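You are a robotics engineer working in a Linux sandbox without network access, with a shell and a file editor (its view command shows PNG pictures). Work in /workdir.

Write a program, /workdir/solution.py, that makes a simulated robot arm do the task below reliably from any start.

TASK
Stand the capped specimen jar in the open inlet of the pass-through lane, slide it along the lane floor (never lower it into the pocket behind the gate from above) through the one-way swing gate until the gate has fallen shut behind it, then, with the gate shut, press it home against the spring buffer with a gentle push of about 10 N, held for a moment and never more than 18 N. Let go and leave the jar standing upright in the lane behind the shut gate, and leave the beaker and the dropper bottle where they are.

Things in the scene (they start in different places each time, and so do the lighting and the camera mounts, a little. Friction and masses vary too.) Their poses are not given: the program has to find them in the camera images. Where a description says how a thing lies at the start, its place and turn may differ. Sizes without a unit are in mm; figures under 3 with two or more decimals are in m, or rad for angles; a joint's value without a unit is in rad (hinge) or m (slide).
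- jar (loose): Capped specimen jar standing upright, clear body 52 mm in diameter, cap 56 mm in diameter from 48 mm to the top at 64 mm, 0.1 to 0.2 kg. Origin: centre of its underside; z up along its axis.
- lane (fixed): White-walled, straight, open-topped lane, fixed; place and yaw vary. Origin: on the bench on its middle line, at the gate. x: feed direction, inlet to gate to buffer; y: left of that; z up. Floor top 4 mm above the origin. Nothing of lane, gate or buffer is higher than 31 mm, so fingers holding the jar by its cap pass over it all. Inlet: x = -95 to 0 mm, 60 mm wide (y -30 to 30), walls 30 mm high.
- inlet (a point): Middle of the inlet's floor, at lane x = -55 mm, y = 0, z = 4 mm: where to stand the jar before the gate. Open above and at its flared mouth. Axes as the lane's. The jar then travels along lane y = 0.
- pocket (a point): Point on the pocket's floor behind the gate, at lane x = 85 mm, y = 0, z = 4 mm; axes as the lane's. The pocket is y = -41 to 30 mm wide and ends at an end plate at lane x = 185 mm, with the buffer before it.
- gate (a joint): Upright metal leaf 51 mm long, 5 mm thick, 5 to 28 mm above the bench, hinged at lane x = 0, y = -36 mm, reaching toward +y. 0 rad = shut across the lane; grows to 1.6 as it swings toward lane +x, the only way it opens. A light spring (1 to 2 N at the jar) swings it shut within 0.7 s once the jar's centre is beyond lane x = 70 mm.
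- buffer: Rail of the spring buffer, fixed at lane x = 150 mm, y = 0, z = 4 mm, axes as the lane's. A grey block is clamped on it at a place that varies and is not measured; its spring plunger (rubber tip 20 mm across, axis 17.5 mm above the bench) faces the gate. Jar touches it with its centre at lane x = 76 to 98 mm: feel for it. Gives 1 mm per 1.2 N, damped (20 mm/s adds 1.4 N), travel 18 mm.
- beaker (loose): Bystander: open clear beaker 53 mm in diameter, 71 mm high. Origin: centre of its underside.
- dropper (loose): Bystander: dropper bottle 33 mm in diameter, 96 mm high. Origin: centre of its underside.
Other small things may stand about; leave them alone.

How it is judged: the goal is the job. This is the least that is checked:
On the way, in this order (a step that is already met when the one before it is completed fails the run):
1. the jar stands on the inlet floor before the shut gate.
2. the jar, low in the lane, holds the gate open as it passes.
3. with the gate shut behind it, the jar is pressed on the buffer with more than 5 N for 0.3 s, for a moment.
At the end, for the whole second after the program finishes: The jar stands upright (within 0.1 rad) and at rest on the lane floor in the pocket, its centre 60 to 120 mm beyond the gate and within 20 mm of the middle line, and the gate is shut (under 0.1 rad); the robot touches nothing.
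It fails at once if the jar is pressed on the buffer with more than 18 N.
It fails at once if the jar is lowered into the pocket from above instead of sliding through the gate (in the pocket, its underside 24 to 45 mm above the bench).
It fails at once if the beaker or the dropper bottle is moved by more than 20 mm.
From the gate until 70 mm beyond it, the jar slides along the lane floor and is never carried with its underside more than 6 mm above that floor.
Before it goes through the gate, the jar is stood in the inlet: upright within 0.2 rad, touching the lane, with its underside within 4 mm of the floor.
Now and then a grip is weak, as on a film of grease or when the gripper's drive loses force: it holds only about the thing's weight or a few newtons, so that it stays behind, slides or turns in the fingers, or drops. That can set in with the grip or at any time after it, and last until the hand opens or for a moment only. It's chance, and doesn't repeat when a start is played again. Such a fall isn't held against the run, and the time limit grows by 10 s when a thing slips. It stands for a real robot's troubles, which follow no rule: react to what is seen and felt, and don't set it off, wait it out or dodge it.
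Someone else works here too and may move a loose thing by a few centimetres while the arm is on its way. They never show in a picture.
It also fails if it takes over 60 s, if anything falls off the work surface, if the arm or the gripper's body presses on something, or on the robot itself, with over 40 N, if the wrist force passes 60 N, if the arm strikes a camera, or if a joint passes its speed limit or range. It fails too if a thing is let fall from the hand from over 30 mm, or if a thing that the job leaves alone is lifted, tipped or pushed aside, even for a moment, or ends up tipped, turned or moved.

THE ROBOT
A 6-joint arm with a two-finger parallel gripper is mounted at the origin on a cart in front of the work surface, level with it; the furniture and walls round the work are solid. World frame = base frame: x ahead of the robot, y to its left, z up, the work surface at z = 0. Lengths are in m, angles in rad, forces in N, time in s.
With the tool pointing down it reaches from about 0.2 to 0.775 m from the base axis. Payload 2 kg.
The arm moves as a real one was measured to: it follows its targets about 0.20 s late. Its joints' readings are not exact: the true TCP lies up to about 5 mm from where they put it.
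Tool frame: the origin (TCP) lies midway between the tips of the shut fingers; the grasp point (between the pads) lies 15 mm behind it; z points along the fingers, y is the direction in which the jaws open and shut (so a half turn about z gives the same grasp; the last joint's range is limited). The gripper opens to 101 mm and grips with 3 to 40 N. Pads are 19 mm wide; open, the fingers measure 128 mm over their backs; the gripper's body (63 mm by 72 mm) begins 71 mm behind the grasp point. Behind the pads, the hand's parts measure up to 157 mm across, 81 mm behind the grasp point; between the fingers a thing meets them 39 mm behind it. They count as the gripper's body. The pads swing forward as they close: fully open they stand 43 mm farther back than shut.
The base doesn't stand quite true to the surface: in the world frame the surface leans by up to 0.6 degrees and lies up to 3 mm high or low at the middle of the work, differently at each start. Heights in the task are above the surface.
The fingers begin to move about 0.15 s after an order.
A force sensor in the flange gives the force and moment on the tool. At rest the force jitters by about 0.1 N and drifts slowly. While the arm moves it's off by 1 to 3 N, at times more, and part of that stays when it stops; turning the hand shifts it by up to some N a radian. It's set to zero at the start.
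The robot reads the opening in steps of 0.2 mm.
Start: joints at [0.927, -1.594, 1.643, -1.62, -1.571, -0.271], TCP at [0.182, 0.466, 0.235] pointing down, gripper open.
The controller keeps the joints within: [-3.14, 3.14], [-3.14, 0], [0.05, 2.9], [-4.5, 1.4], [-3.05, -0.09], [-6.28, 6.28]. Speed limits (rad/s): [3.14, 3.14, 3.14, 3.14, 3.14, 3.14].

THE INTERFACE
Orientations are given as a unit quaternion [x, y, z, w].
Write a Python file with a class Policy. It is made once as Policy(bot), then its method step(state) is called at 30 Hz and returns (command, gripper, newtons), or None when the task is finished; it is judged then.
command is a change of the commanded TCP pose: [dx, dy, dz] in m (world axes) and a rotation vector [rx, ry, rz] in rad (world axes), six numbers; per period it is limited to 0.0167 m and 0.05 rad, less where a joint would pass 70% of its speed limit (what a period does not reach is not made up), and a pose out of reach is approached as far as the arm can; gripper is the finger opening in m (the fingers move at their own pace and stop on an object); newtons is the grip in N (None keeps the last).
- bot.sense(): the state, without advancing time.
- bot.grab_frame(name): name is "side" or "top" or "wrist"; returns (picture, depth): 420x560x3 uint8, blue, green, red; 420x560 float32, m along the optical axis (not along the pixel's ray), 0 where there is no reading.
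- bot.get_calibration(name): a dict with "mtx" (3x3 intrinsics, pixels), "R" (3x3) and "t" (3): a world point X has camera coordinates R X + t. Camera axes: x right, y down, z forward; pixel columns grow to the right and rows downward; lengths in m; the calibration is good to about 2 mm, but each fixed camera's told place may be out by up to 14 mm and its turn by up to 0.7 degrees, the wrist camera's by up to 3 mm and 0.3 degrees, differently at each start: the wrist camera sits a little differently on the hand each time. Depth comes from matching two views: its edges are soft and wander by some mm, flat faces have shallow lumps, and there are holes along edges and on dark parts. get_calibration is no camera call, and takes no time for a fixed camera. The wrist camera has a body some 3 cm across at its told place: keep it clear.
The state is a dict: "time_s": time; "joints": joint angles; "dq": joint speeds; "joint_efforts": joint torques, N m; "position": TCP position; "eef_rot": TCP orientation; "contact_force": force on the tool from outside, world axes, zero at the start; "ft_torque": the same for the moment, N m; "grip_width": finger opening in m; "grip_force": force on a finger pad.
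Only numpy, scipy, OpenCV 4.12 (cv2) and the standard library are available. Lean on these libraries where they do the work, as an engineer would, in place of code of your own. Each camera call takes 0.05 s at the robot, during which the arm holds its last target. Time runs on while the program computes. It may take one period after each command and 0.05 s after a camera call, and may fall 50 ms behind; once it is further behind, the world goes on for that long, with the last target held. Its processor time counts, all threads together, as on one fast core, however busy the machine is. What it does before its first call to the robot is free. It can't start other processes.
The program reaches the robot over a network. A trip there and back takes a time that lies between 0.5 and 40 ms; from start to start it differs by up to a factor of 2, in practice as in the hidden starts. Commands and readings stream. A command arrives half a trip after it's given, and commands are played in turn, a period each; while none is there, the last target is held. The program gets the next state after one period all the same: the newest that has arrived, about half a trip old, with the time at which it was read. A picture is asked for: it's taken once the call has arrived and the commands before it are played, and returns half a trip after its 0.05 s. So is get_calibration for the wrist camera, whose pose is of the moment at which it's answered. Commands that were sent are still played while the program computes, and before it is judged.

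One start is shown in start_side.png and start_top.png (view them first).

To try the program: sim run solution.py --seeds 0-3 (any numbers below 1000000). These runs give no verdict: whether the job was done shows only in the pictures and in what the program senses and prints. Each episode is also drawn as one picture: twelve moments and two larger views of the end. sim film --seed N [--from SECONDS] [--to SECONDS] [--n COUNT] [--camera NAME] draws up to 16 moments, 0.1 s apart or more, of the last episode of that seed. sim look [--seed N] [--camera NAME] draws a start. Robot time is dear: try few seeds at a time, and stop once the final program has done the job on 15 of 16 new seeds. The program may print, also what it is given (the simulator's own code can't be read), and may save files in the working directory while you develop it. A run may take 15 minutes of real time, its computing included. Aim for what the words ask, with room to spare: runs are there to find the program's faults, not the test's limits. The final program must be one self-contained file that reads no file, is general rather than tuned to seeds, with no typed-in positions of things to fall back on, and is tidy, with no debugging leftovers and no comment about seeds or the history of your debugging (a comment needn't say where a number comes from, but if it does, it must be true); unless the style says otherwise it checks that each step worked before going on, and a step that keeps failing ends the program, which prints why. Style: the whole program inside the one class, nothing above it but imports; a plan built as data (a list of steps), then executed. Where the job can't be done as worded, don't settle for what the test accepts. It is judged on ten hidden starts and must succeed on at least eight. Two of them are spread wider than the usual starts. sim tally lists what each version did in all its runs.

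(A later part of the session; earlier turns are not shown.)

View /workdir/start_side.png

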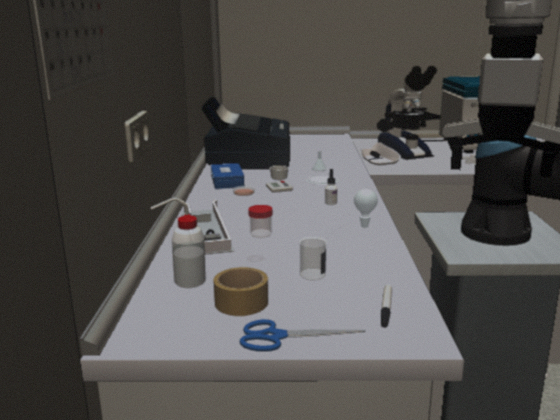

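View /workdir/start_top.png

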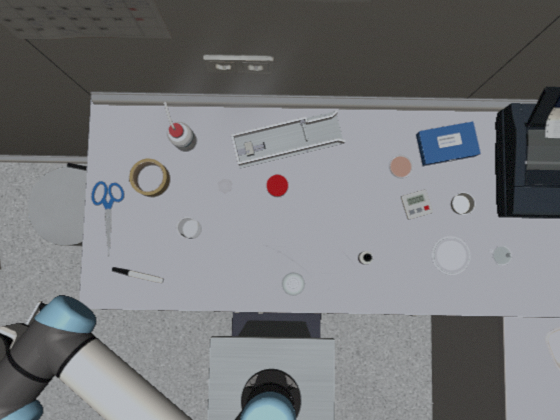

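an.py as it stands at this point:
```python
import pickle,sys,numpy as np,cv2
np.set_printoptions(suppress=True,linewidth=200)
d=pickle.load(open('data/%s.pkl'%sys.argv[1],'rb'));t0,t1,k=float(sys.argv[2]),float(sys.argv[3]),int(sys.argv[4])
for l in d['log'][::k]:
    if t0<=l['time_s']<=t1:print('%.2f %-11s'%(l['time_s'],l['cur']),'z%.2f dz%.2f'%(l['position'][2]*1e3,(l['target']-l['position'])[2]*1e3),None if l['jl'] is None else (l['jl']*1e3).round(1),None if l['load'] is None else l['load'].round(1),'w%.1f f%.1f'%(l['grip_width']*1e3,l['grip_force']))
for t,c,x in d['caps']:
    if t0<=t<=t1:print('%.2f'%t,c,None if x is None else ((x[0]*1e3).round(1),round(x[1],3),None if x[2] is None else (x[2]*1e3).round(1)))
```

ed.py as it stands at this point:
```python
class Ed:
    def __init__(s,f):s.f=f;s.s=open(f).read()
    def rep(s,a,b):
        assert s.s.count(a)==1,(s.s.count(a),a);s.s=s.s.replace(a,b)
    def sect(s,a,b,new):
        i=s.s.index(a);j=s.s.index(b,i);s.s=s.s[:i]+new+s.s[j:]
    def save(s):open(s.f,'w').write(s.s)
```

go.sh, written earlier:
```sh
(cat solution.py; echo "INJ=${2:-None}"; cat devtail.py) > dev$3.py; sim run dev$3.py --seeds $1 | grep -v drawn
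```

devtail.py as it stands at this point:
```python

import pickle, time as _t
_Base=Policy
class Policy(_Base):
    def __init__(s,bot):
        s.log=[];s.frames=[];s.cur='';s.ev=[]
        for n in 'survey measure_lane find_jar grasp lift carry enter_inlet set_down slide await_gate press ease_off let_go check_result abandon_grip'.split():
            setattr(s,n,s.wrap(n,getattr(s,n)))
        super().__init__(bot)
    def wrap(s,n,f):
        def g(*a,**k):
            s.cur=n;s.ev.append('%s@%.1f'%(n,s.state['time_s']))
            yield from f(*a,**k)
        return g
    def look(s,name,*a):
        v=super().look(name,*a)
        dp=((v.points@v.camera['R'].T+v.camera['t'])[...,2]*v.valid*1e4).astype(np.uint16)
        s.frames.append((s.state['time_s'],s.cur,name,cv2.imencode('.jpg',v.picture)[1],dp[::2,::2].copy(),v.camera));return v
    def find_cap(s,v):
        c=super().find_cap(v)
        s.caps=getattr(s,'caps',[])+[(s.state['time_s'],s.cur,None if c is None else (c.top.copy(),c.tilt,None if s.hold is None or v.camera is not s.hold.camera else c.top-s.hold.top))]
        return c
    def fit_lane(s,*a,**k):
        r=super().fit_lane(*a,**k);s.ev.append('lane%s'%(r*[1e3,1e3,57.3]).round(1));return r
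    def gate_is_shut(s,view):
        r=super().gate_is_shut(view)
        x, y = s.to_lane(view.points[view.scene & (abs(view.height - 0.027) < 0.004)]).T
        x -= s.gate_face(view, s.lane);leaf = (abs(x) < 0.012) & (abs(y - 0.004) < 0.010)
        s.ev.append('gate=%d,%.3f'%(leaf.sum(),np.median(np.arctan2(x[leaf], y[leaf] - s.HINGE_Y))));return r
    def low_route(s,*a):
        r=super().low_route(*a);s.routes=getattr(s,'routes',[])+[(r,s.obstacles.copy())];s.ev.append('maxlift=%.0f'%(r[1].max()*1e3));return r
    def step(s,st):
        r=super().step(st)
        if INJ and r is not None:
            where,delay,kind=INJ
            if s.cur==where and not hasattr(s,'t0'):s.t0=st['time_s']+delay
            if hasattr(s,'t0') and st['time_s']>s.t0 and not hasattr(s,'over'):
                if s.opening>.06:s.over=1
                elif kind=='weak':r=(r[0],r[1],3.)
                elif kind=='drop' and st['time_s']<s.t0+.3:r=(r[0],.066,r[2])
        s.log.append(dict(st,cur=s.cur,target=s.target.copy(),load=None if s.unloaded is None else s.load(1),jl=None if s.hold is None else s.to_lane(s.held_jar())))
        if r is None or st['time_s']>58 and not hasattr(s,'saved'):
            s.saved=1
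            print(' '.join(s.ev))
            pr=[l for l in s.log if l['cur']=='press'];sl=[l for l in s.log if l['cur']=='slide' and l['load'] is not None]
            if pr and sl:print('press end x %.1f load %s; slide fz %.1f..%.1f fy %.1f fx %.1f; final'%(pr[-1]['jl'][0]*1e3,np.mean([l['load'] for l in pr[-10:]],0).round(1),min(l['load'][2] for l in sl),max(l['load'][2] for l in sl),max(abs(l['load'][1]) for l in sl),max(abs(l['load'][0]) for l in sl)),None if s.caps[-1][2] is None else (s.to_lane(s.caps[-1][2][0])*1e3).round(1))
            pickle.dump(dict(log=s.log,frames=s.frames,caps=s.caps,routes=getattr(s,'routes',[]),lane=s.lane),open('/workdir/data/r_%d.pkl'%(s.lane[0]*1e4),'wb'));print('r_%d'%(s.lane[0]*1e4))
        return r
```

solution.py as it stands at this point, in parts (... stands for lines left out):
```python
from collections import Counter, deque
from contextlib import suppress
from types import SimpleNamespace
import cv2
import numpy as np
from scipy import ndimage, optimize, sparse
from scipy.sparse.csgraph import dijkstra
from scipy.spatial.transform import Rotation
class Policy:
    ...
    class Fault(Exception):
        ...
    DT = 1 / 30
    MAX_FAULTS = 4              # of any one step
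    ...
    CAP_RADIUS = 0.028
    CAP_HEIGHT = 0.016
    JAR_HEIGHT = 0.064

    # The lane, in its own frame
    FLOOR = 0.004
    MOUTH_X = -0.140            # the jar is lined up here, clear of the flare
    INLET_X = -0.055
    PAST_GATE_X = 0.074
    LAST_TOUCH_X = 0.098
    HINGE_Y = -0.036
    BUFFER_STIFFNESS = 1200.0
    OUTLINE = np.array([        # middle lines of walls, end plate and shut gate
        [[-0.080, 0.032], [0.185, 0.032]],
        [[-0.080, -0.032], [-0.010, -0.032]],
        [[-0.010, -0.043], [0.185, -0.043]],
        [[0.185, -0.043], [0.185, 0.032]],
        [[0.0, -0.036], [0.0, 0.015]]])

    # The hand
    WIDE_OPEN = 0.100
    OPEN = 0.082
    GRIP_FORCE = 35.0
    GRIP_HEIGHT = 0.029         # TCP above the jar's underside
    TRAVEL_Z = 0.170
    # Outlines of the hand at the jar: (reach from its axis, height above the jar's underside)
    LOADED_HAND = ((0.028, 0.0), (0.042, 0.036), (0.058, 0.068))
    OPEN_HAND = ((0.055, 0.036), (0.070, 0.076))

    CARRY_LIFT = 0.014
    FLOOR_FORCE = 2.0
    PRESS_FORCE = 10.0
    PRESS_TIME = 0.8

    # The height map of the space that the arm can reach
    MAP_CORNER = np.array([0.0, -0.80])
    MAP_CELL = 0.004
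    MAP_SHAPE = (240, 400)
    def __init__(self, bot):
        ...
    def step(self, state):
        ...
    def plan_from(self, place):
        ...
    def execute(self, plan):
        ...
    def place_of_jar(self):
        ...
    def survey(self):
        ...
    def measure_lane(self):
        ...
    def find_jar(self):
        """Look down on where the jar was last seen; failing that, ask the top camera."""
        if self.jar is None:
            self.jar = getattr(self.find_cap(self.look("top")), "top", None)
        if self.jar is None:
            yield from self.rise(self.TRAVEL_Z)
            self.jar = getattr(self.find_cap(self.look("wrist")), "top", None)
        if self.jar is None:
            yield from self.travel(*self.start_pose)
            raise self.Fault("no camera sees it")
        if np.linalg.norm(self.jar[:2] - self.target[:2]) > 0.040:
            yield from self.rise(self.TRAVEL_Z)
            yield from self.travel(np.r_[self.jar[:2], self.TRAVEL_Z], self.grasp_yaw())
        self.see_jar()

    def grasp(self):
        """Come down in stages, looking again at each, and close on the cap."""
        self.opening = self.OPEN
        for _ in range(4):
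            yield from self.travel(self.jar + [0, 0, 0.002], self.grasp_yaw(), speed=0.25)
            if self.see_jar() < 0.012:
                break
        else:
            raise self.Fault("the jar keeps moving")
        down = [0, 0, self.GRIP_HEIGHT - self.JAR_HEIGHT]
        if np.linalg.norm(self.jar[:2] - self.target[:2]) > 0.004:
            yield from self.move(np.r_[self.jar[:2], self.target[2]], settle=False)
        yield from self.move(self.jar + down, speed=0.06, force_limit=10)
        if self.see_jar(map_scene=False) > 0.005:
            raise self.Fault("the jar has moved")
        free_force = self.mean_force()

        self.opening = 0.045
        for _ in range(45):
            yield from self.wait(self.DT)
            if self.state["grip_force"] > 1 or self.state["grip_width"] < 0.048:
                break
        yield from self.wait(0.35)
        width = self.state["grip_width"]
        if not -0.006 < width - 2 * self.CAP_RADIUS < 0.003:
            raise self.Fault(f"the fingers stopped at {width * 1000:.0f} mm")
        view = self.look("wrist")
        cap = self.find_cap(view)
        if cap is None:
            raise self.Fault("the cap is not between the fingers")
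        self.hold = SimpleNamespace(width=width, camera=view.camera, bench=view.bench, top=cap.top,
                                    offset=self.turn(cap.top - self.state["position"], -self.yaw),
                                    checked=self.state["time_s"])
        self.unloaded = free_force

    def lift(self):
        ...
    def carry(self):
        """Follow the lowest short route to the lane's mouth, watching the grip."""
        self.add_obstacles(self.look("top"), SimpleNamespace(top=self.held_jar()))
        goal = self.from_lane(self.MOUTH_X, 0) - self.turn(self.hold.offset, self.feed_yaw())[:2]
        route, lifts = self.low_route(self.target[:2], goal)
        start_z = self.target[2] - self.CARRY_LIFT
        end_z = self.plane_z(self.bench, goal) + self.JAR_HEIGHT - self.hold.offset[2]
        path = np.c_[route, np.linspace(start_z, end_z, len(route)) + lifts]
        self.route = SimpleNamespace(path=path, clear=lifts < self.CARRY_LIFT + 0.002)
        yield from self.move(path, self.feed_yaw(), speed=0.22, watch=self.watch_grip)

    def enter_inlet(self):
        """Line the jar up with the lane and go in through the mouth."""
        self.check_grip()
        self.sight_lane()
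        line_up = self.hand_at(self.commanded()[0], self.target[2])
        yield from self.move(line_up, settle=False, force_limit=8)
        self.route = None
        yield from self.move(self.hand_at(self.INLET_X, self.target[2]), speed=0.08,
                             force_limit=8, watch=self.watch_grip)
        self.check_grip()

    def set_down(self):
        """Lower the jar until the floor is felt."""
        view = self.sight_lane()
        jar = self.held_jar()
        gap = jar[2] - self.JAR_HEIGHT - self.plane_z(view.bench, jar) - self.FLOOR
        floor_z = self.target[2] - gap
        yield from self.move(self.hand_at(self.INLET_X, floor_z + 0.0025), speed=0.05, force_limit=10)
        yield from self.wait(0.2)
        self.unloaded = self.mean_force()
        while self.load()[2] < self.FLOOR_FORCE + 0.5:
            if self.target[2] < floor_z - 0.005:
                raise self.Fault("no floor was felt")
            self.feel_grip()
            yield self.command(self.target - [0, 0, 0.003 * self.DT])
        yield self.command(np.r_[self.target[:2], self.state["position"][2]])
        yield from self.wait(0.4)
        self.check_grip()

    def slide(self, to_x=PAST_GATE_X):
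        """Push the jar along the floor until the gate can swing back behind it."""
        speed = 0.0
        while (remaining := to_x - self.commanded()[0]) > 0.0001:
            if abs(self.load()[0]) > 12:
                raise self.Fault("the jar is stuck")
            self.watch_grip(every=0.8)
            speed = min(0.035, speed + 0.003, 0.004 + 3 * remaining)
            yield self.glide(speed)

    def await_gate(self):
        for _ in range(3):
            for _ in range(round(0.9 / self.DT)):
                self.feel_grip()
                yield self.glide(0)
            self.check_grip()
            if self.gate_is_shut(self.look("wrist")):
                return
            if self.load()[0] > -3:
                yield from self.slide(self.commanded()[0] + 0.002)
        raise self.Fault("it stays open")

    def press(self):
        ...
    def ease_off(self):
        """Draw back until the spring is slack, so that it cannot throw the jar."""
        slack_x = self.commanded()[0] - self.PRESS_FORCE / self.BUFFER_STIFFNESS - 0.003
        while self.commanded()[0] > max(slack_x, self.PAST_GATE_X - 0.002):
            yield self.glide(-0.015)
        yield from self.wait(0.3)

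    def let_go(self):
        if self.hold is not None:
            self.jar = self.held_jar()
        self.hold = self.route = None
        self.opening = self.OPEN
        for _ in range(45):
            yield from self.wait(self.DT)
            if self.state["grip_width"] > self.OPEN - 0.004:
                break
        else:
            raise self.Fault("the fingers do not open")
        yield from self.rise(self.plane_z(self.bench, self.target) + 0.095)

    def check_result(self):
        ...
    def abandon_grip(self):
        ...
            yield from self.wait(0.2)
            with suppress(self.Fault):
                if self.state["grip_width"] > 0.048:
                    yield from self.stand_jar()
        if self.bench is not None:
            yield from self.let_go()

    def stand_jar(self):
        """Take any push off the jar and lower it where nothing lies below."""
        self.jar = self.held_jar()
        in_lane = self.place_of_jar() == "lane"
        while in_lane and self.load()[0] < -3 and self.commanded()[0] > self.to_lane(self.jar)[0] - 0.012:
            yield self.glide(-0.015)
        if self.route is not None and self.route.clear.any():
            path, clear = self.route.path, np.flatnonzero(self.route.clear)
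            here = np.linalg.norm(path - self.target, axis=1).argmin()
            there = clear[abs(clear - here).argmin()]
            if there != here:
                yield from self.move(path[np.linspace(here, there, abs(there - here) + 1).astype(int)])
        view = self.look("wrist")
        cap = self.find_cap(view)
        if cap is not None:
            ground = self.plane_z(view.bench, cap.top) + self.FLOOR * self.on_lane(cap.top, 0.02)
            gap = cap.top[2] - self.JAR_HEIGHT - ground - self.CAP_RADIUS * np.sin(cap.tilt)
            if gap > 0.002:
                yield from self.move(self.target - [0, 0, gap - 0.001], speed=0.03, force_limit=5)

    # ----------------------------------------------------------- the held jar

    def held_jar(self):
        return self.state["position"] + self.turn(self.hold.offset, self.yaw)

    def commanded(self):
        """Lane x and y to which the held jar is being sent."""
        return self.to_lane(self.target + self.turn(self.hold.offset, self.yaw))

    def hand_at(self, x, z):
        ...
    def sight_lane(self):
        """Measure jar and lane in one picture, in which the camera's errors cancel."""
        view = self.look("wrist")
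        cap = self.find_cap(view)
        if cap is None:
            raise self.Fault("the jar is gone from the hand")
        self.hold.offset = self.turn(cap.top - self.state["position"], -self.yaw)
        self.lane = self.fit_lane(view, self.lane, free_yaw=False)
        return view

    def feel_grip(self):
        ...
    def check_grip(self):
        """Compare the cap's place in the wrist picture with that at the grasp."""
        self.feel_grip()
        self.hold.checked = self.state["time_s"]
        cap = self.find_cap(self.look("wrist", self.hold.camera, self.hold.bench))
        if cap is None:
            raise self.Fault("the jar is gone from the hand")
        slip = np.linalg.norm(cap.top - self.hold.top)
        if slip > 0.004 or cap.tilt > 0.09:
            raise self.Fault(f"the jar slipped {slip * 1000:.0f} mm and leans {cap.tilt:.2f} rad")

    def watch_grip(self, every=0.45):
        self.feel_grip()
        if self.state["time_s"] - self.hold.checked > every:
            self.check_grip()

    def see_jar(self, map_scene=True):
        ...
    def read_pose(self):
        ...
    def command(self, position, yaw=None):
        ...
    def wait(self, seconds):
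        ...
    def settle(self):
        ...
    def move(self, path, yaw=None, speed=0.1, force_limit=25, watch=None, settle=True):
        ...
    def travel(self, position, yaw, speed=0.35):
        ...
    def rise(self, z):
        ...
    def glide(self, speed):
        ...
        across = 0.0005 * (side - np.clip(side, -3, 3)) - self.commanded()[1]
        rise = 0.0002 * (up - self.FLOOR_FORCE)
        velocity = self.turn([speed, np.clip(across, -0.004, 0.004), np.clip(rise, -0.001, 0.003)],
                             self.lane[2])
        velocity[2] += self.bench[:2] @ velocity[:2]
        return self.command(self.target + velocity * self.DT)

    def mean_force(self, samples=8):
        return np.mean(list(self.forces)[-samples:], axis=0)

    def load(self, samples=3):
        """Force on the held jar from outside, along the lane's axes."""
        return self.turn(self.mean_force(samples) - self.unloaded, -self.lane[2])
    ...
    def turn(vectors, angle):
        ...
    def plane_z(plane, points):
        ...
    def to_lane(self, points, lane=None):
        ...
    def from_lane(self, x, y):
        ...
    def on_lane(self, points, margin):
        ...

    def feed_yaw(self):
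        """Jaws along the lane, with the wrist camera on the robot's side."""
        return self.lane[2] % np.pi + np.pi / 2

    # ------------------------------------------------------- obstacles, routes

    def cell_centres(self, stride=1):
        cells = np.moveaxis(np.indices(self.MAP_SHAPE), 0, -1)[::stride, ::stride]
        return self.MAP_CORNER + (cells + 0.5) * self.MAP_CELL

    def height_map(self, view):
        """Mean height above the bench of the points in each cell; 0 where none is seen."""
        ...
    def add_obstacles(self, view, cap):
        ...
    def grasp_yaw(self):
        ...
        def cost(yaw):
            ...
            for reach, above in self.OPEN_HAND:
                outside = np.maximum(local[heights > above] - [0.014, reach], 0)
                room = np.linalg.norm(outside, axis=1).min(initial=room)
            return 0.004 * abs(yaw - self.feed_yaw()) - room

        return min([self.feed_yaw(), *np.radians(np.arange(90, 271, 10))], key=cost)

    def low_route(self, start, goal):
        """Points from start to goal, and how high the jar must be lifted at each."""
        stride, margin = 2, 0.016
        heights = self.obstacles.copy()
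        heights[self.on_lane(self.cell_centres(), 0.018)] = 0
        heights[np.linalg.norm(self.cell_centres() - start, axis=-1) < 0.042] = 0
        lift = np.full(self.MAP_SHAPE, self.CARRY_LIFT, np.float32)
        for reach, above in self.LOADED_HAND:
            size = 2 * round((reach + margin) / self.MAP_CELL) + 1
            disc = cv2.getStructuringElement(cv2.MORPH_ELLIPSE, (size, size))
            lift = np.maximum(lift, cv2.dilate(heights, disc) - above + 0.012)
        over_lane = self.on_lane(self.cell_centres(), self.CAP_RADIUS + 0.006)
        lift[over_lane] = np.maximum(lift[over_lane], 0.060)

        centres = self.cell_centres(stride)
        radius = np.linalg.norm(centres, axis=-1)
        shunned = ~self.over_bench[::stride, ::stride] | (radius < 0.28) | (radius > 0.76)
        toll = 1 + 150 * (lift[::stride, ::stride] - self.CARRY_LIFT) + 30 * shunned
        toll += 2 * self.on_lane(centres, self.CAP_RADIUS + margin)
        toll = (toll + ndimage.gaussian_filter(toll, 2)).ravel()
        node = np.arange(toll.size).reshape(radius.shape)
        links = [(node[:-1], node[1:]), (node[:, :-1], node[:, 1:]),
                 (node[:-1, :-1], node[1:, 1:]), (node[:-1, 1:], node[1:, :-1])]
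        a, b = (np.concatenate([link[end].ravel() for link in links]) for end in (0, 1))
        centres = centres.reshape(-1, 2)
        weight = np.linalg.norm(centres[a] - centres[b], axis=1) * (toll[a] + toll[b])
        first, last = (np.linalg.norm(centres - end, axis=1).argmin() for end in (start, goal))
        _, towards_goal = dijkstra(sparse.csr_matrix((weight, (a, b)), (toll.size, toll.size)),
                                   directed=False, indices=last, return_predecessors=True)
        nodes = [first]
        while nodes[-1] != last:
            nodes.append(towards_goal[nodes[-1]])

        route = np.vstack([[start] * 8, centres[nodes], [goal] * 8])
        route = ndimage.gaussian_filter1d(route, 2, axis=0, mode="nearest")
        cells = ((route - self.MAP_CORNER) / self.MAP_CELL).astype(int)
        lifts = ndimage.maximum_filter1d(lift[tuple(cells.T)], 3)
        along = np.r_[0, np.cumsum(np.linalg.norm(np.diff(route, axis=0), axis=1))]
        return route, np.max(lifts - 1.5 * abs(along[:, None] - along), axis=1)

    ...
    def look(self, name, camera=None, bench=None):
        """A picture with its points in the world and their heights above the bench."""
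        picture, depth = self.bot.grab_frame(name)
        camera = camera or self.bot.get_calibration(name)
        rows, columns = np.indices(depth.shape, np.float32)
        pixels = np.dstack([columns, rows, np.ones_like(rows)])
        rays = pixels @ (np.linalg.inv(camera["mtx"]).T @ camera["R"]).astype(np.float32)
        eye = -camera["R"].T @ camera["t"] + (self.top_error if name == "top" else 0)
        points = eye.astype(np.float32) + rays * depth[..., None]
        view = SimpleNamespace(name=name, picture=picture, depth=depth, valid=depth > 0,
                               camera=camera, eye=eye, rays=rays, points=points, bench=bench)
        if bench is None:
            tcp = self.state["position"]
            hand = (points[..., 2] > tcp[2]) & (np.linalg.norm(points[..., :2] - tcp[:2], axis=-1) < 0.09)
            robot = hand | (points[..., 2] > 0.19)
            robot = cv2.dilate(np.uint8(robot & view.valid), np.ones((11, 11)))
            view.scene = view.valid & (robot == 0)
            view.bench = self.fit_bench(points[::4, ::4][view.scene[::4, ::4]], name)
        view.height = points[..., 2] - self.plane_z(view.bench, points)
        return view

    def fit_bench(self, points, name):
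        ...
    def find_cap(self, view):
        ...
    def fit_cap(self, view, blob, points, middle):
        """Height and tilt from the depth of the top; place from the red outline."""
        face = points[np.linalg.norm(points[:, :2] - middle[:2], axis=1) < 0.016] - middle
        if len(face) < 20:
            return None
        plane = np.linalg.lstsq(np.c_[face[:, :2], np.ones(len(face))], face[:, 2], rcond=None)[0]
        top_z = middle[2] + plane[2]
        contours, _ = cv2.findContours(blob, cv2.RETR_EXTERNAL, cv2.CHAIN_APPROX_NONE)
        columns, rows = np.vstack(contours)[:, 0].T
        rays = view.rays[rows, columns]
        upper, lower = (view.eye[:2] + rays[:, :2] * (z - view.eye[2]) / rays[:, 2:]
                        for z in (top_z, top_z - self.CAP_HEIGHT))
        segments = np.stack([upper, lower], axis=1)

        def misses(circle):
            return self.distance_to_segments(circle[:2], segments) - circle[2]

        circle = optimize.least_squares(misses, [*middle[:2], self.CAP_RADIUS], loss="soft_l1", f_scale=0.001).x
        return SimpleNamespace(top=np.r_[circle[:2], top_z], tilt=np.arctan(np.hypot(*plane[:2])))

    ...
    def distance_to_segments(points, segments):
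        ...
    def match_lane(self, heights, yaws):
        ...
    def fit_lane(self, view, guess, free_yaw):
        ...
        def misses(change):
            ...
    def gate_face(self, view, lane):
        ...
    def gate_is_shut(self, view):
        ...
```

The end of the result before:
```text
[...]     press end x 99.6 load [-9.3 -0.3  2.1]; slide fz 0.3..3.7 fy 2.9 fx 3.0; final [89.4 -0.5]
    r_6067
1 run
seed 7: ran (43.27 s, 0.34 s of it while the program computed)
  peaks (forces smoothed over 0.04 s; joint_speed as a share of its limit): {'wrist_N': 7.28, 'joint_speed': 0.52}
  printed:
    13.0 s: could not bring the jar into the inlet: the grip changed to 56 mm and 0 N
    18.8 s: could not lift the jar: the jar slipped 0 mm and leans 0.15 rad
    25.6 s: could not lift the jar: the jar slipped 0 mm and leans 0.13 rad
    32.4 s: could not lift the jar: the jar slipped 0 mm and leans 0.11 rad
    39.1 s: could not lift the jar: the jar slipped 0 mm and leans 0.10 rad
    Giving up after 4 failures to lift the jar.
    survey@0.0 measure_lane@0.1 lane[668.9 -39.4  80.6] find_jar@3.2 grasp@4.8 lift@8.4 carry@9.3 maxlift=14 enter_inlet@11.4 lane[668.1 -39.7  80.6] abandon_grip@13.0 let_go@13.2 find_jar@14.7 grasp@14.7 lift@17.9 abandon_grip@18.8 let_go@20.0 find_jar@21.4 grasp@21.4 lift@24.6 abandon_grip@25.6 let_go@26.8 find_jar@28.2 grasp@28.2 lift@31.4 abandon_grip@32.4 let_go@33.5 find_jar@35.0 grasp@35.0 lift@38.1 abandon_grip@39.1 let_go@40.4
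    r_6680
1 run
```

```bash
cd /workdir; python3 an.py r_4960 9.5 10.6 1; python3 an.py r_4960 17.8 19.2 2; python3 an.py r_5281 17.7 20.2 2; python3 an.py r_6680 12.6 19 6; sim film --seed 5 --from 17.8 --to 20.2 --n 12 --camera wrist;  sim film --seed 7 --from 12.5 --to 21 --n 12 --camera wrist
```

```text
9.51 lift        z44.78 dz2.14 [339.8  23.8] [ 0.2  0.2 -1.8] w53.5 f35.9
9.54 lift        z45.32 dz1.59 [339.8  23.8] [ 0.7 -0.2 -1.9] w53.5 f35.9
9.57 lift        z45.73 dz1.18 [339.8  23.8] [ 0.7 -0.2 -1.4] w53.5 f35.9
9.61 lift        z46.03 dz0.89 [339.8  23.9] [ 0.7  0.1 -1.6] w53.5 f35.9
9.64 lift        z46.25 dz0.67 [339.8  23.9] [ 0.3 -0.  -1.8] w53.5 f35.9
9.68 lift        z46.41 dz0.51 [339.8  23.9] [ 0.6 -0.4 -1.9] w53.5 f35.9
9.71 carry       z46.52 dz0.39 [339.8  23.9] [ 0.6 -0.2 -1.7] w53.5 f35.9
9.95 carry       z46.78 dz0.18 [339.8  23.9] [ 0.6  0.5 -1.8] w53.5 f35.9
9.98 carry       z46.81 dz0.17 [339.8  23.9] [ 0.8  0.1 -1.7] w53.5 f35.9
10.02 carry       z46.80 dz0.20 [339.8  23.9] [ 0.8  0.2 -2. ] w53.5 f35.9
10.05 carry       z46.81 dz0.21 [339.8  23.9] [ 0.8  0.2 -1.6] w53.5 f35.8
10.08 abandon_grip z46.81 dz0.20 [339.8  23.9] [ 0.4  0.1 -1.4] w54.2 f14.5
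10.12 abandon_grip z46.83 dz0.19 [339.7  23.8] [ 0.5  0.4 -1.7] w54.4 f10.8
10.15 abandon_grip z46.86 dz0.16 [339.6  23.7] [ 0.7  0.2 -1.1] w54.4 f10.1
10.18 abandon_grip z46.88 dz0.13 [339.2  23.5] [ 0.8 -0.1  0. ] w54.4 f4.8
10.22 abandon_grip z46.97 dz0.05 [338.8  23.1] [ 0.2 -0.3 -0.3] w54.1 f7.8
10.25 abandon_grip z47.01 dz0.01 [338.5  22.8] [ 0.4  0.2 -0.1] w53.9 f9.1
10.28 let_go      z47.02 dz-0.01 None [ 0.2 -0.1 -0.3] w53.9 f9.6
10.43 let_go      z47.04 dz-0.02 None [0.6 0.1 0.5] w53.9 f9.8
10.47 let_go      z47.05 dz-0.03 None [ 0.6  0.2 -0.1] w53.9 f9.8
10.50 let_go      z47.04 dz-0.03 None [0.7 0.3 0.1] w53.9 f9.8
10.53 let_go      z47.04 dz-0.03 None [ 0.6 -0.1 -0.3] w53.9 f9.8
10.57 let_go      z47.05 dz-0.03 None [ 0.8  0.2 -0.2] w53.9 f9.8
10.60 let_go      z47.04 dz-0.02 None [ 0.2 -0.1 -0.5] w55.1 f0.0
9.71 lift (array([383.7, 344.2,  67.7]), np.float64(0.006), array([ 0. , -0. , -0.1]))
10.28 abandon_grip (array([386.2, 342.4,  67.9]), np.float64(0.008), None)
17.84 carry       z92.44 dz-27.62 [181.8 -68.5] [ 0.6 -0.4 -0.3] w53.5 f35.9
17.91 carry       z89.05 dz-36.32 [173.3 -75.4] [ 0.2 -0.3 -0.7] w53.5 f35.9
17.98 carry       z82.01 dz-34.62 [165.3 -81.1] [ 0.1  0.2 -0.4] w53.5 f35.9
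18.12 carry       z61.20 dz-13.78 [148.7 -90.2] [-0.8 -0.1 -1.9] w53.5 f35.9
18.19 carry       z55.21 dz-7.77 [143.2 -92.5] [ 0.7 -0.3 -1. ] w53.5 f35.9
18.26 carry       z51.61 dz-4.15 [135.8 -95.2] [ 0.9 -0.7 -1.5] w53.5 f35.9
18.32 carry       z49.61 dz-2.12 [125.7 -98.4] [ 1.1 -0.1 -1.4] w53.5 f35.9
18.39 carry       z48.54 dz-1.03 [ 113.8 -101.8] [-0.1 -0.9 -1.9] w53.5 f35.8
18.46 abandon_grip z48.00 dz-0.48 [ 101.  -105.6] [-0.1  0.7 -1.2] w54.4 f12.7
18.52 abandon_grip z47.76 dz-0.24 [  87.8 -109.9] [ 0.7  1.1 -0.1] w54.4 f10.7
18.59 abandon_grip z47.62 dz-0.10 [  75.3 -114.4] [-0.1  0.  -1.8] w53.0 f45.4
18.66 abandon_grip z47.55 dz-0.03 [  66.5 -117.5] [-1.4 -0.2 -1.6] w53.0 f45.4
18.83 abandon_grip z47.36 dz0.02 [  57.5 -120.6] [ 0.3  0.6 -1.3] w53.0 f45.4
18.90 abandon_grip z47.38 dz-0.75 [  56.5 -121. ] [-0.5  0.2 -1. ] w53.0 f45.4
18.97 abandon_grip z47.36 dz-2.28 [  56.  -121.2] [-0.4  0.2 -1.5] w53.0 f45.4
19.03 abandon_grip z47.20 dz-4.01 [  55.7 -121.3] [-0.6  0.7 -1.1] w53.0 f45.4
19.10 abandon_grip z46.67 dz-5.01 [  55.6 -121.4] [ 0.1  0.1 -1.5] w53.0 f45.4
19.17 abandon_grip z45.64 dz-4.75 [  55.5 -121.4] [-0.6  0.8 -1.1] w53.0 f45.4
17.98 carry (array([387.4, 340.2,  67.7]), np.float64(0.009), array([ 0.1,  0.1, -0.1]))
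18.66 abandon_grip (array([596.4, 111.8,  75.7]), np.float64(0.014), None)
17.75 slide       z33.39 dz-0.07 [-13.   -0.1] [-2.   0.2  0.7] w53.7 f36.0
17.82 slide       z33.39 dz-0.07 [-11.5  -0.1] [-2.5  1.3  1.8] w53.7 f36.0
17.88 slide       z33.41 dz-0.07 [-9.8 -0.1] [-3.1  0.7  2. ] w53.7 f36.1
17.95 slide       z33.43 dz-0.07 [-7.8 -0.1] [-2.8  0.6  2.4] w53.7 f36.1
18.02 slide       z33.45 dz-0.06 [-5.7 -0.1] [-2.5  0.7  3. ] w53.7 f36.1
18.08 slide       z33.47 dz-0.04 [-3.5 -0.1] [-2.6  0.7  2.9] w53.7 f36.1
18.15 slide       z33.50 dz-0.03 [-1.2 -0. ] [-3.3  2.   3.5] w53.7 f36.1
18.22 abandon_grip z33.45 dz0.04 [1.2 0. ] [-1.3  1.1  1.1] w56.8 f0.1
18.28 abandon_grip z33.42 dz0.07 [3.6 0. ] [-0.6  0.6  0.6] w64.9 f0.4
18.35 abandon_grip z33.51 dz-0.02 [ 5.6 -0.1] [-1.1  0.4  2.1] w66.0 f0.9
18.42 let_go      z33.56 dz-0.07 None [-1.7  0.5  2.2] w66.0 f0.9
18.57 let_go      z33.59 dz-0.11 None [-2.3  0.1  1.5] w56.8 f1.0
18.63 let_go      z34.03 dz-0.55 None [-1.7  2.9  8.4] w53.7 f33.0
18.70 let_go      z33.80 dz-0.31 None [0.3 0.3 0.8] w56.8 f0.0
18.77 let_go      z33.53 dz-0.05 None [-0.4  0.6  1.1] w65.1 f0.2
18.83 let_go      z33.49 dz0.00 None [-0.5  0.5  0.9] w73.6 f0.2
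18.90 let_go      z33.48 dz0.01 None [-0.9  0.2  1.4] w81.4 f0.6
18.97 let_go      z33.51 dz0.38 None [-0.9  0.1  1. ] w81.9 f0.5
19.03 let_go      z33.52 dz2.86 None [-0.9  0.   1.3] w81.9 f0.5
19.10 let_go      z33.64 dz9.03 None [-1.   0.2  0.9] w81.9 f0.4
19.17 let_go      z34.43 dz18.32 None [-1.   0.8  0.5] w81.9 f0.4
19.23 let_go      z36.94 dz27.97 None [-0.3 -0.2 -0. ] w81.9 f0.3
19.30 let_go      z42.02 dz35.06 None [-0.1 -0.4 -0.3] w81.9 f0.0
19.37 let_go      z49.80 dz37.35 None [ 0.8 -0.4  0.2] w81.9 f0.0
19.43 let_go      z59.52 dz33.92 None [-0.6 -0.3  1. ] w81.9 f0.0
19.50 let_go      z69.83 dz26.11 None [-0.1  0.4 -0.5] w81.9 f0.0
19.57 let_go      z79.13 dz17.21 None [ 0.7 -0.1  1.3] w81.9 f0.0
19.63 let_go      z86.22 dz10.12 None [1.4 0.  0.4] w81.9 f0.0
19.70 let_go      z90.78 dz5.56 None [0.7 0.2 0.8] w81.9 f0.0
19.77 let_go      z93.38 dz2.95 None [0.9 0.1 0.5] w81.9 f0.0
19.83 let_go      z94.80 dz1.54 None [-0.1  0.3  0.5] w81.9 f0.0
19.90 let_go      z95.53 dz0.80 None [-0.   0.3  0.3] w81.9 f0.0
19.97 let_go      z95.93 dz0.41 None [-0.1  0.4  0.6] w81.9 f0.0
20.12 find_jar    z96.26 dz0.08 None [-0.   0.5  0.4] w81.9 f0.0
18.42 abandon_grip (array([524.6, -58.1,  70. ]), np.float64(0.105), None)
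20.00 find_jar None
20.12 find_jar None
12.69 enter_inlet z47.74 dz0.15 [-128.1    0.1] [ 0.4  0.7 -1.3] w53.9 f35.9
12.89 enter_inlet z47.74 dz0.15 [-118.     0.1] [-0.7  0.4 -0.8] w53.9 f36.0
13.09 abandon_grip z47.88 dz0.01 [-104.2   -0. ] [-0.3  0.7  0.5] w66.0 f0.0
13.40 let_go      z48.46 dz-0.57 None [-1.6  0.2  4.6] w53.7 f35.9
13.60 let_go      z47.89 dz0.00 None [-0.7  0.   0.5] w72.4 f0.0
13.80 let_go      z47.89 dz3.01 None [-0.4  0.  -0. ] w81.9 f0.0
14.00 let_go      z50.94 dz29.14 None [-0.4  0.3 -1.7] w81.9 f0.0
14.20 let_go      z72.87 dz26.76 None [-0.6  0.9  0.2] w81.9 f0.0
14.40 let_go      z94.15 dz5.90 None [ 0.  -0.5  0.2] w81.9 f0.0
14.60 let_go      z99.20 dz0.85 None [-0.3  0.6 -0.9] w81.9 f0.0
14.91 grasp       z100.01 dz-1.03 None [-0.8 -0.1 -0.3] w81.9 f0.0
15.11 grasp       z98.71 dz-17.54 None [-0.7 -0.   0.4] w81.9 f0.0
15.31 grasp       z85.73 dz-12.38 None [-0.6 -0.6  0.4] w81.9 f0.0
15.51 grasp       z75.55 dz-2.21 None [-0.3  0.6 -0. ] w81.9 f0.0
15.71 grasp       z73.64 dz-0.29 None [ 0.  -0.2 -0.2] w81.9 f0.0
16.02 grasp       z73.29 dz-4.89 None [-0.2  0.7  0.2] w81.9 f0.0
16.22 grasp       z69.47 dz-12.77 None [-0.5  0.3 -0.5] w81.9 f0.0
16.42 grasp       z59.46 dz-14.51 None [-0.5  0.2 -0. ] w81.9 f0.0
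16.62 grasp       z47.96 dz-11.54 None [-0.9 -0.1 -0.5] w81.9 f0.0
16.82 grasp       z38.91 dz-2.77 None [-0.3 -0.5 -0.2] w81.9 f0.0
17.02 grasp       z36.53 dz-0.39 None [-1.   0.1  0.2] w81.9 f0.0
17.32 grasp       z36.17 dz-0.03 None [-0.5 -0.4 -0.6] w79.9 f0.0
17.52 grasp       z36.16 dz-0.03 None [-2.4  1.8 11.3] w55.1 f12.4
17.73 grasp       z36.67 dz-0.53 None [-0.8  0.9  4.7] w54.2 f34.9
18.03 lift        z36.67 dz-0.24 [-110.4   -0.7] [-0.   0.5  4.8] w54.2 f34.9
18.23 lift        z36.91 dz8.18 [-110.3   -0.4] [ 0.1  0.4 -0.7] w54.2 f35.8
18.43 lift        z42.78 dz7.36 [-110.2   -0.2] [ 0.1  0.5 -0.9] w54.2 f36.0
18.63 lift        z48.64 dz1.50 [-110.2   -0.3] [ 0.1  0.4 -1.4] w54.2 f36.0
18.83 abandon_grip z49.82 dz0.32 [-110.2   -0.3] [ 0.1 -0.3 -1.4] w54.2 f36.0
13.16 abandon_grip (array([ 653.1, -132.6,   72.6]), np.float64(0.025), None)
14.70 find_jar (array([ 650.9, -147.7,   71.3]), np.float64(0.15), None)
15.71 grasp (array([ 650.8, -147.9,   71.1]), np.float64(0.151), None)
17.02 grasp (array([ 650.6, -147.7,   71.1]), np.float64(0.157), None)
17.86 grasp (array([ 650.8, -148.8,   71.1]), np.float64(0.148), None)
18.83 lift (array([ 650.9, -148.8,   70.9]), np.float64(0.149), array([ 0.1,  0. , -0.1]))
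picture: /workdir/pics/part_0_5.png
picture: /workdir/pics/part_1_7.png
```

View /workdir/pics/part_0_5.png

View /workdir/pics/part_1_7.png

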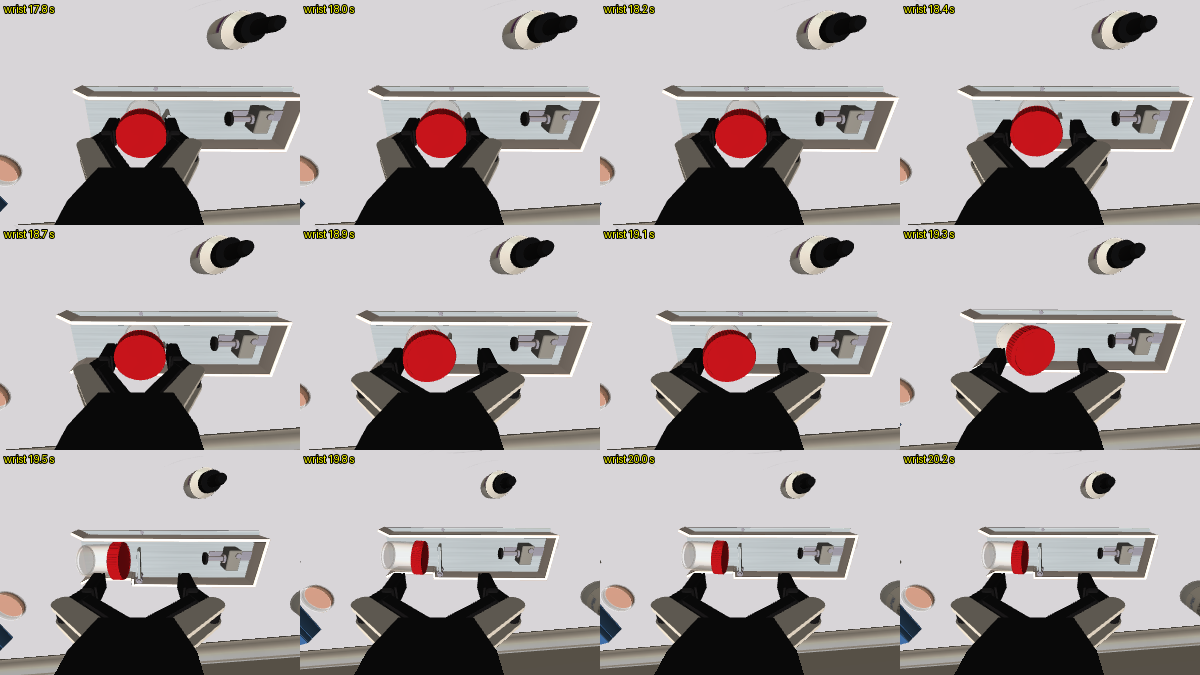

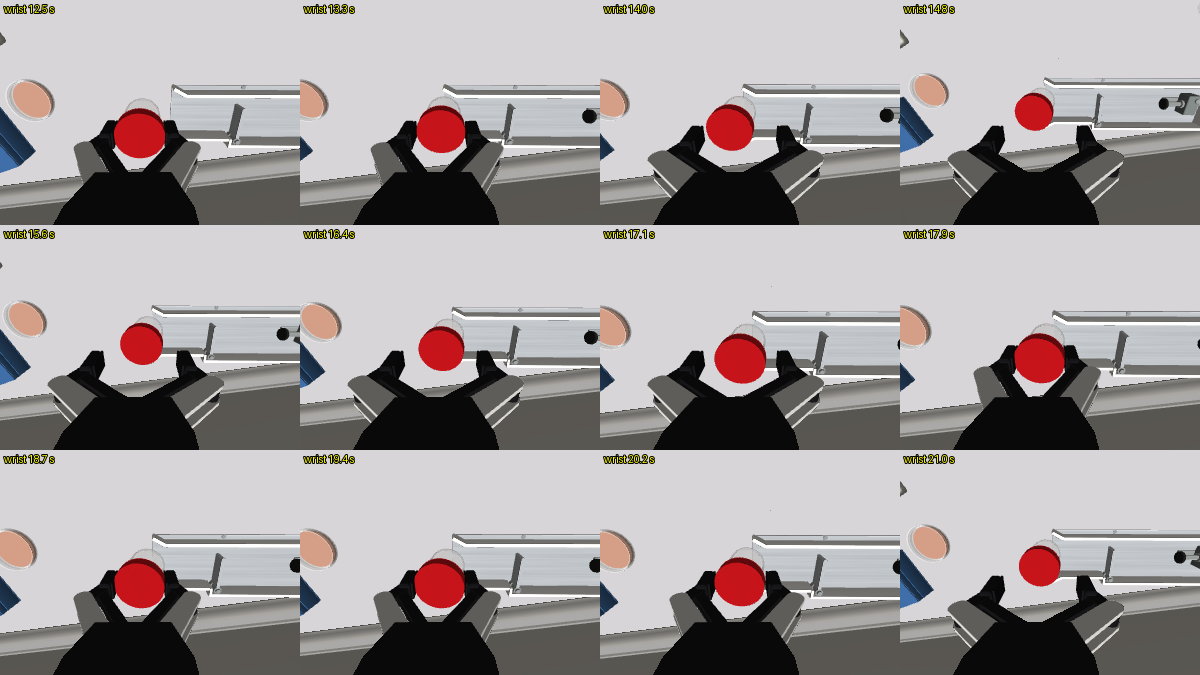

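```bash
cd /workdir; python3 - <<'E'
from ed import Ed
e=Ed('solution.py')
e.rep('''    PAST_GATE_X = 0.074
''','''    BEFORE_GATE_X = -0.038
    NO_RETURN_X = 0.035         # farther in, the leaf's tip may catch a jar drawn back
    PAST_GATE_X = 0.074
''')
e.rep("    TRAVEL_Z = 0.170\n","    TRAVEL_Z = 0.170\n    REACH = 0.28, 0.765\n")
e.rep("(radius < 0.28) | (radius > 0.76)","(radius < self.REACH[0]) | (radius > self.REACH[1])")
e.rep('"no camera sees it"','"no camera sees it standing"')
e.rep('''            yield from self.travel(self.jar + [0, 0, 0.002], self.grasp_yaw(), speed=0.25)
''','''            yaw = self.grasp_yaw()
            if abs(yaw - self.yaw) > 0.2:
                yield from self.rise(self.jar[2] + 0.060)
                yield from self.travel(np.r_[self.jar[:2], self.target[2]], yaw)
            yield from self.travel(self.jar + [0, 0, 0.002], yaw, speed=0.25)
''')
e.sect("        self.hold = SimpleNamespace(","        self.unloaded = free",'''        self.hold = SimpleNamespace(
            width=width, cap=cap, camera=view.camera, bench=view.bench, checked=self.state["time_s"],
            offset=self.turn(cap.top - self.state["position"], -self.yaw))
''')
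e.sect('''        goal = self.from_lane(self.MOUTH_X''','''        start_z =''','''        lift = self.lift_map()
        mouth, inlet = self.from_lane(self.MOUTH_X, 0), self.from_lane(self.INLET_X, 0)
        by_mouth = np.linalg.norm(mouth) < self.REACH[1] and lift[self.cell(mouth)] <= lift[self.cell(inlet)]
        goal = (mouth if by_mouth else inlet) - self.turn(self.hold.offset, self.feed_yaw())[:2]
        route, lifts = self.low_route(lift, self.target[:2], goal)
''')
e.rep('''        """Follow the lowest short route to the lane's mouth, watching the grip."""''','''        """Follow a low route to the lane's mouth or, if that is obstructed, to above the inlet."""''')
e.sect("    def enter_inlet","    def await_gate",'''    def enter_inlet(self):
        """Line the jar up with the lane and take it to the middle of the inlet."""
        self.check_grip()
        self.sight_lane()
        start, end = (self.hand_at(x, self.target[2]) for x in (self.commanded()[0], self.INLET_X))
        start_is_clear = self.route is not None and self.route.clear[-1]
        self.route = SimpleNamespace(path=np.array([start, end]), clear=np.array([start_is_clear, True]))
        yield from self.move(start, force_limit=8, watch=self.feel_grip, settle=False)
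        yield from self.move(end, speed=0.08, force_limit=8, watch=self.watch_grip)
        self.route = None
        self.check_grip()

    def set_down(self):
        """Lower the jar until the floor is felt."""
        view, cap = self.sight_lane()
        floor_z = self.target[2] - self.gap_below(cap, view)
        yield from self.move(self.hand_at(self.INLET_X, floor_z + 0.002), speed=0.05, force_limit=10)
        yield from self.wait(0.2)
        self.unloaded = self.mean_force()
        while self.load()[2] < self.FLOOR_FORCE + 0.5:
            if self.target[2] < floor_z - 0.005:
                raise self.Fault("no floor was felt")
            self.feel_grip()
            yield self.command(self.target - [0, 0, 0.003 * self.DT])
        yield self.command(np.r_[self.target[:2], self.state["position"][2]])
        yield from self.wait(0.4)
        self.check_grip()
        if cap.tilt > 0.06:
            raise self.Fault("it leans in the fingers")

    def slide(self):
        """Push the jar along the floor until the gate can swing back behind it."""
        if self.commanded()[0] < self.PAST_GATE_X:
            yield from self.glide_to(self.PAST_GATE_X, 0.035, watch=lambda: self.watch_grip(every=0.8))

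''')
e.rep("yield from self.slide(self.commanded()[0] + 0.002)","yield from self.glide_to(self.commanded()[0] + 0.002, 0.01)")
e.sect("        slack_x = ","    def let_go",'''        slack_x = self.commanded()[0] + min(self.load()[0], 0) / self.BUFFER_STIFFNESS - 0.002
        yield from self.glide_to(max(slack_x, self.PAST_GATE_X - 0.001), 0.02)
        yield from self.wait(0.3)

''')
e.sect("    def stand_jar","    # ----------------------------------------------------------- the held",'''    def stand_jar(self):
        """Bring the jar to where it will stay upright: on flat ground, clear of both springs."""
        self.jar = self.held_jar()
        x = self.commanded()[0]
        if self.place_of_jar() in ("lane", "home") and x > self.BEFORE_GATE_X:
            if x >= self.PAST_GATE_X:
                yield from self.ease_off()
            else:
                yield from self.glide_to(self.BEFORE_GATE_X if x < self.NO_RETURN_X else self.PAST_GATE_X, 0.04)
                yield from self.wait(0.4)
            return
        if self.route is not None and self.route.clear.any():
            path, clear = self.route.path, np.flatnonzero(self.route.clear)
            here = np.linalg.norm(path - self.target, axis=1).argmin()
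            there = clear[abs(clear - here).argmin()]
            stretch = np.linspace(here, there, abs(there - here) + 1).round().astype(int)
            if np.linalg.norm(path[there] - self.target) > 0.008:
                yield from self.move(path[stretch[1:] if there != here else stretch], force_limit=8)
        view = self.look("wrist")
        cap = self.find_cap(view)
        gap = 0 if cap is None else self.gap_below(cap, view)
        if gap > 0.002:
            yield from self.move(self.target - [0, 0, gap - 0.001], speed=0.04, force_limit=5)

''')
e.rep('''        return view

    def feel_grip''','''        return view, cap

    def gap_below(self, cap, view):
        """Height of the jar's lowest point above the bench or the lane's floor."""
        ground = self.plane_z(view.bench, cap.top) + self.FLOOR * self.on_lane(cap.top, 0.02)
        return cap.top[2] - self.JAR_HEIGHT - self.CAP_RADIUS * np.sin(cap.tilt) - ground

    def feel_grip''')
e.sect("        slip = np.linalg","    def watch_grip",'''        slip = np.linalg.norm(cap.top - self.hold.cap.top)
        swing = np.linalg.norm(cap.slope - self.hold.cap.slope)
        if slip > 0.004 or swing > 0.07:
            raise self.Fault(f"the jar slipped by {slip * 1000:.0f} mm and {swing:.2f} rad")

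''')
e.rep("top=np.r_[circle[:2], top_z], tilt=","top=np.r_[circle[:2], top_z], slope=plane[:2], tilt=")
e.rep('''    def mean_force(''','''    def glide_to(self, x, top_speed, watch=None):
        speed = 0.0
        while abs(remaining := x - self.commanded()[0]) > 0.0002:
            if -np.sign(remaining) * self.load()[0] > 12:
                raise self.Fault("the jar is stuck")
            if watch:
                watch()
            speed = min(top_speed, speed + 0.003, 0.004 + 3 * abs(remaining))
            yield self.glide(np.sign(remaining) * speed)

    def mean_force(''')
e.sect("    def low_route","        centres = self.cell_centres(stride)",'''    def lift_map(self):
        """How high the jar's underside must be in each cell for jar and hand to clear all else."""
        centres = self.cell_centres()
        heights = self.obstacles.copy()
        heights[self.on_lane(centres, 0.018)] = 0
        heights[np.linalg.norm(centres - self.target[:2], axis=-1) < 0.042] = 0
        lift = np.where(self.on_lane(centres, self.CAP_RADIUS + 0.006), self.OVER_LANE_LIFT, self.CARRY_LIFT)
        for reach, above in self.LOADED_HAND:
            size = 2 * round((reach + self.SIDE_MARGIN) / self.MAP_CELL) + 1
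            disc = cv2.getStructuringElement(cv2.MORPH_ELLIPSE, (size, size))
            lift = np.maximum(lift, cv2.dilate(heights, disc) - above + 0.012)
        return lift

    def low_route(self, lift, start, goal):
        """Points from start to goal, and how high the jar must be lifted at each."""
        stride = 2
''')
e.rep("self.CAP_RADIUS + margin)","self.CAP_RADIUS + self.SIDE_MARGIN)")
e.rep('''        cells = ((route - self.MAP_CORNER) / self.MAP_CELL).astype(int)
        lifts = ndimage.maximum_filter1d(lift[tuple(cells.T)], 3)''','''        lifts = ndimage.maximum_filter1d(lift[self.cell(route)], 3)''')
e.rep('''    def cell_centres(''','''    def cell(self, points):
        return tuple(((points - self.MAP_CORNER) / self.MAP_CELL).astype(int).T)

    def cell_centres(''')
e.rep("    CARRY_LIFT = 0.014\n","    CARRY_LIFT = 0.014          # low, so that a jar that slips out stays upright\n    OVER_LANE_LIFT = 0.060\n    SIDE_MARGIN = 0.016\n")
e.save()
e=Ed('devtail.py')
e.rep("c.top-s.hold.top","c.top-s.hold.cap.top")
e.save()
E
python3 -m pyflakes solution.py; rm data/r_*; sh go.sh 5 "('slide',1.8,'weak')" a & sh go.sh 6 "('slide',3.2,'weak')" b &  sh go.sh 7 "('enter_inlet',1.3,'drop')" c; wait
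```

```text
seed 7: ran (38.91 s, 0.65 s of it while the program computed)
  peaks (forces smoothed over 0.04 s; joint_speed as a share of its limit): {'wrist_N': 9.75, 'joint_speed': 0.52}
  printed:
    13.1 s: could not bring the jar into the inlet: the grip changed to 56 mm and 0 N
    Done after 37.4 s.
    survey@0.0 measure_lane@0.1 lane[669.  -39.4  80.6] find_jar@3.3 grasp@4.9 lift@8.5 carry@9.5 maxlift=14 enter_inlet@11.6 lane[668.1 -39.8  80.6] abandon_grip@13.1 let_go@14.4 find_jar@15.9 grasp@15.9 lift@19.1 enter_inlet@20.1 lane[668.1 -39.7  80.6] set_down@22.8 lane[668.1 -39.9  80.6] slide@25.7 await_gate@30.4 gate=237,-0.017 press@31.3 ease_off@34.6 let_go@35.8 check_result@37.3 gate=126,-0.017
    press end x 93.0 load [-10.2   0.8   2.5]; slide fz 0.3..3.3 fy 3.1 fx 3.4; final [83.7 -0.3]
    r_6680
1 run
seed 5: ran (41.64 s, 0.64 s of it while the program computed)
  peaks (forces smoothed over 0.04 s; joint_speed as a share of its limit): {'wrist_N': 10.61, 'joint_speed': 0.58}
  printed:
    8.1 s: could not lift the jar: the grip changed to 55 mm and 6 N
    22.8 s: could not slide the jar through the gate: the grip changed to 56 mm and 0 N
    Done after 40.2 s.
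    survey@0.0 measure_lane@0.1 lane[528.2 -60.   82.5] find_jar@3.0 grasp@4.7 lift@8.1 abandon_grip@8.1 let_go@8.4 find_jar@10.0 grasp@10.0 lift@13.2 carry@14.1 maxlift=14 enter_inlet@15.4 lane[528.4 -61.   82.5] set_down@18.0 lane[528.2 -60.5  82.5] slide@20.9 abandon_grip@22.8 let_go@24.8 find_jar@26.3 grasp@26.3 slide@29.5 await_gate@33.7 gate=225,-0.004 press@34.6 ease_off@37.3 let_go@38.6 check_result@40.1 gate=134,-0.006
    press end x 88.1 load [-10.8  -0.1   2. ]; slide fz 0.0..6.2 fy 2.0 fx 3.3; final [78.4  0.1]
    r_5281
1 run
seed 6: ran (42.22 s, 0.47 s of it while the program computed)
  peaks (forces smoothed over 0.04 s; joint_speed as a share of its limit): {'wrist_N': 10.42, 'joint_speed': 0.62}
  printed:
    19.9 s: could not slide the jar through the gate: the grip changed to 55 mm and 6 N
    26.7 s: could not slide the jar through the gate: the grip changed to 55 mm and 12 N
    Done after 40.7 s.
    survey@0.0 measure_lane@0.1 lane[502.1 -79.2  85.6] find_jar@3.0 grasp@4.8 lift@8.4 carry@9.4 maxlift=14 enter_inlet@11.1 lane[501.9 -79.3  85.6] set_down@13.7 lane[501.8 -79.2  85.6] slide@16.6 abandon_grip@19.9 let_go@21.9 find_jar@23.4 grasp@23.4 slide@26.7 abandon_grip@26.7 let_go@27.4 find_jar@28.9 grasp@28.9 slide@32.2 await_gate@32.2 gate=232,-0.028 press@33.2 ease_off@37.9 let_go@39.1 check_result@40.6 gate=149,-0.029
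    press end x 107.4 load [-9.7  0.6  2. ]; slide fz 1.3..3.9 fy 2.1 fx 2.9; final [98.4 -0.4]
    r_5017
1 run
```

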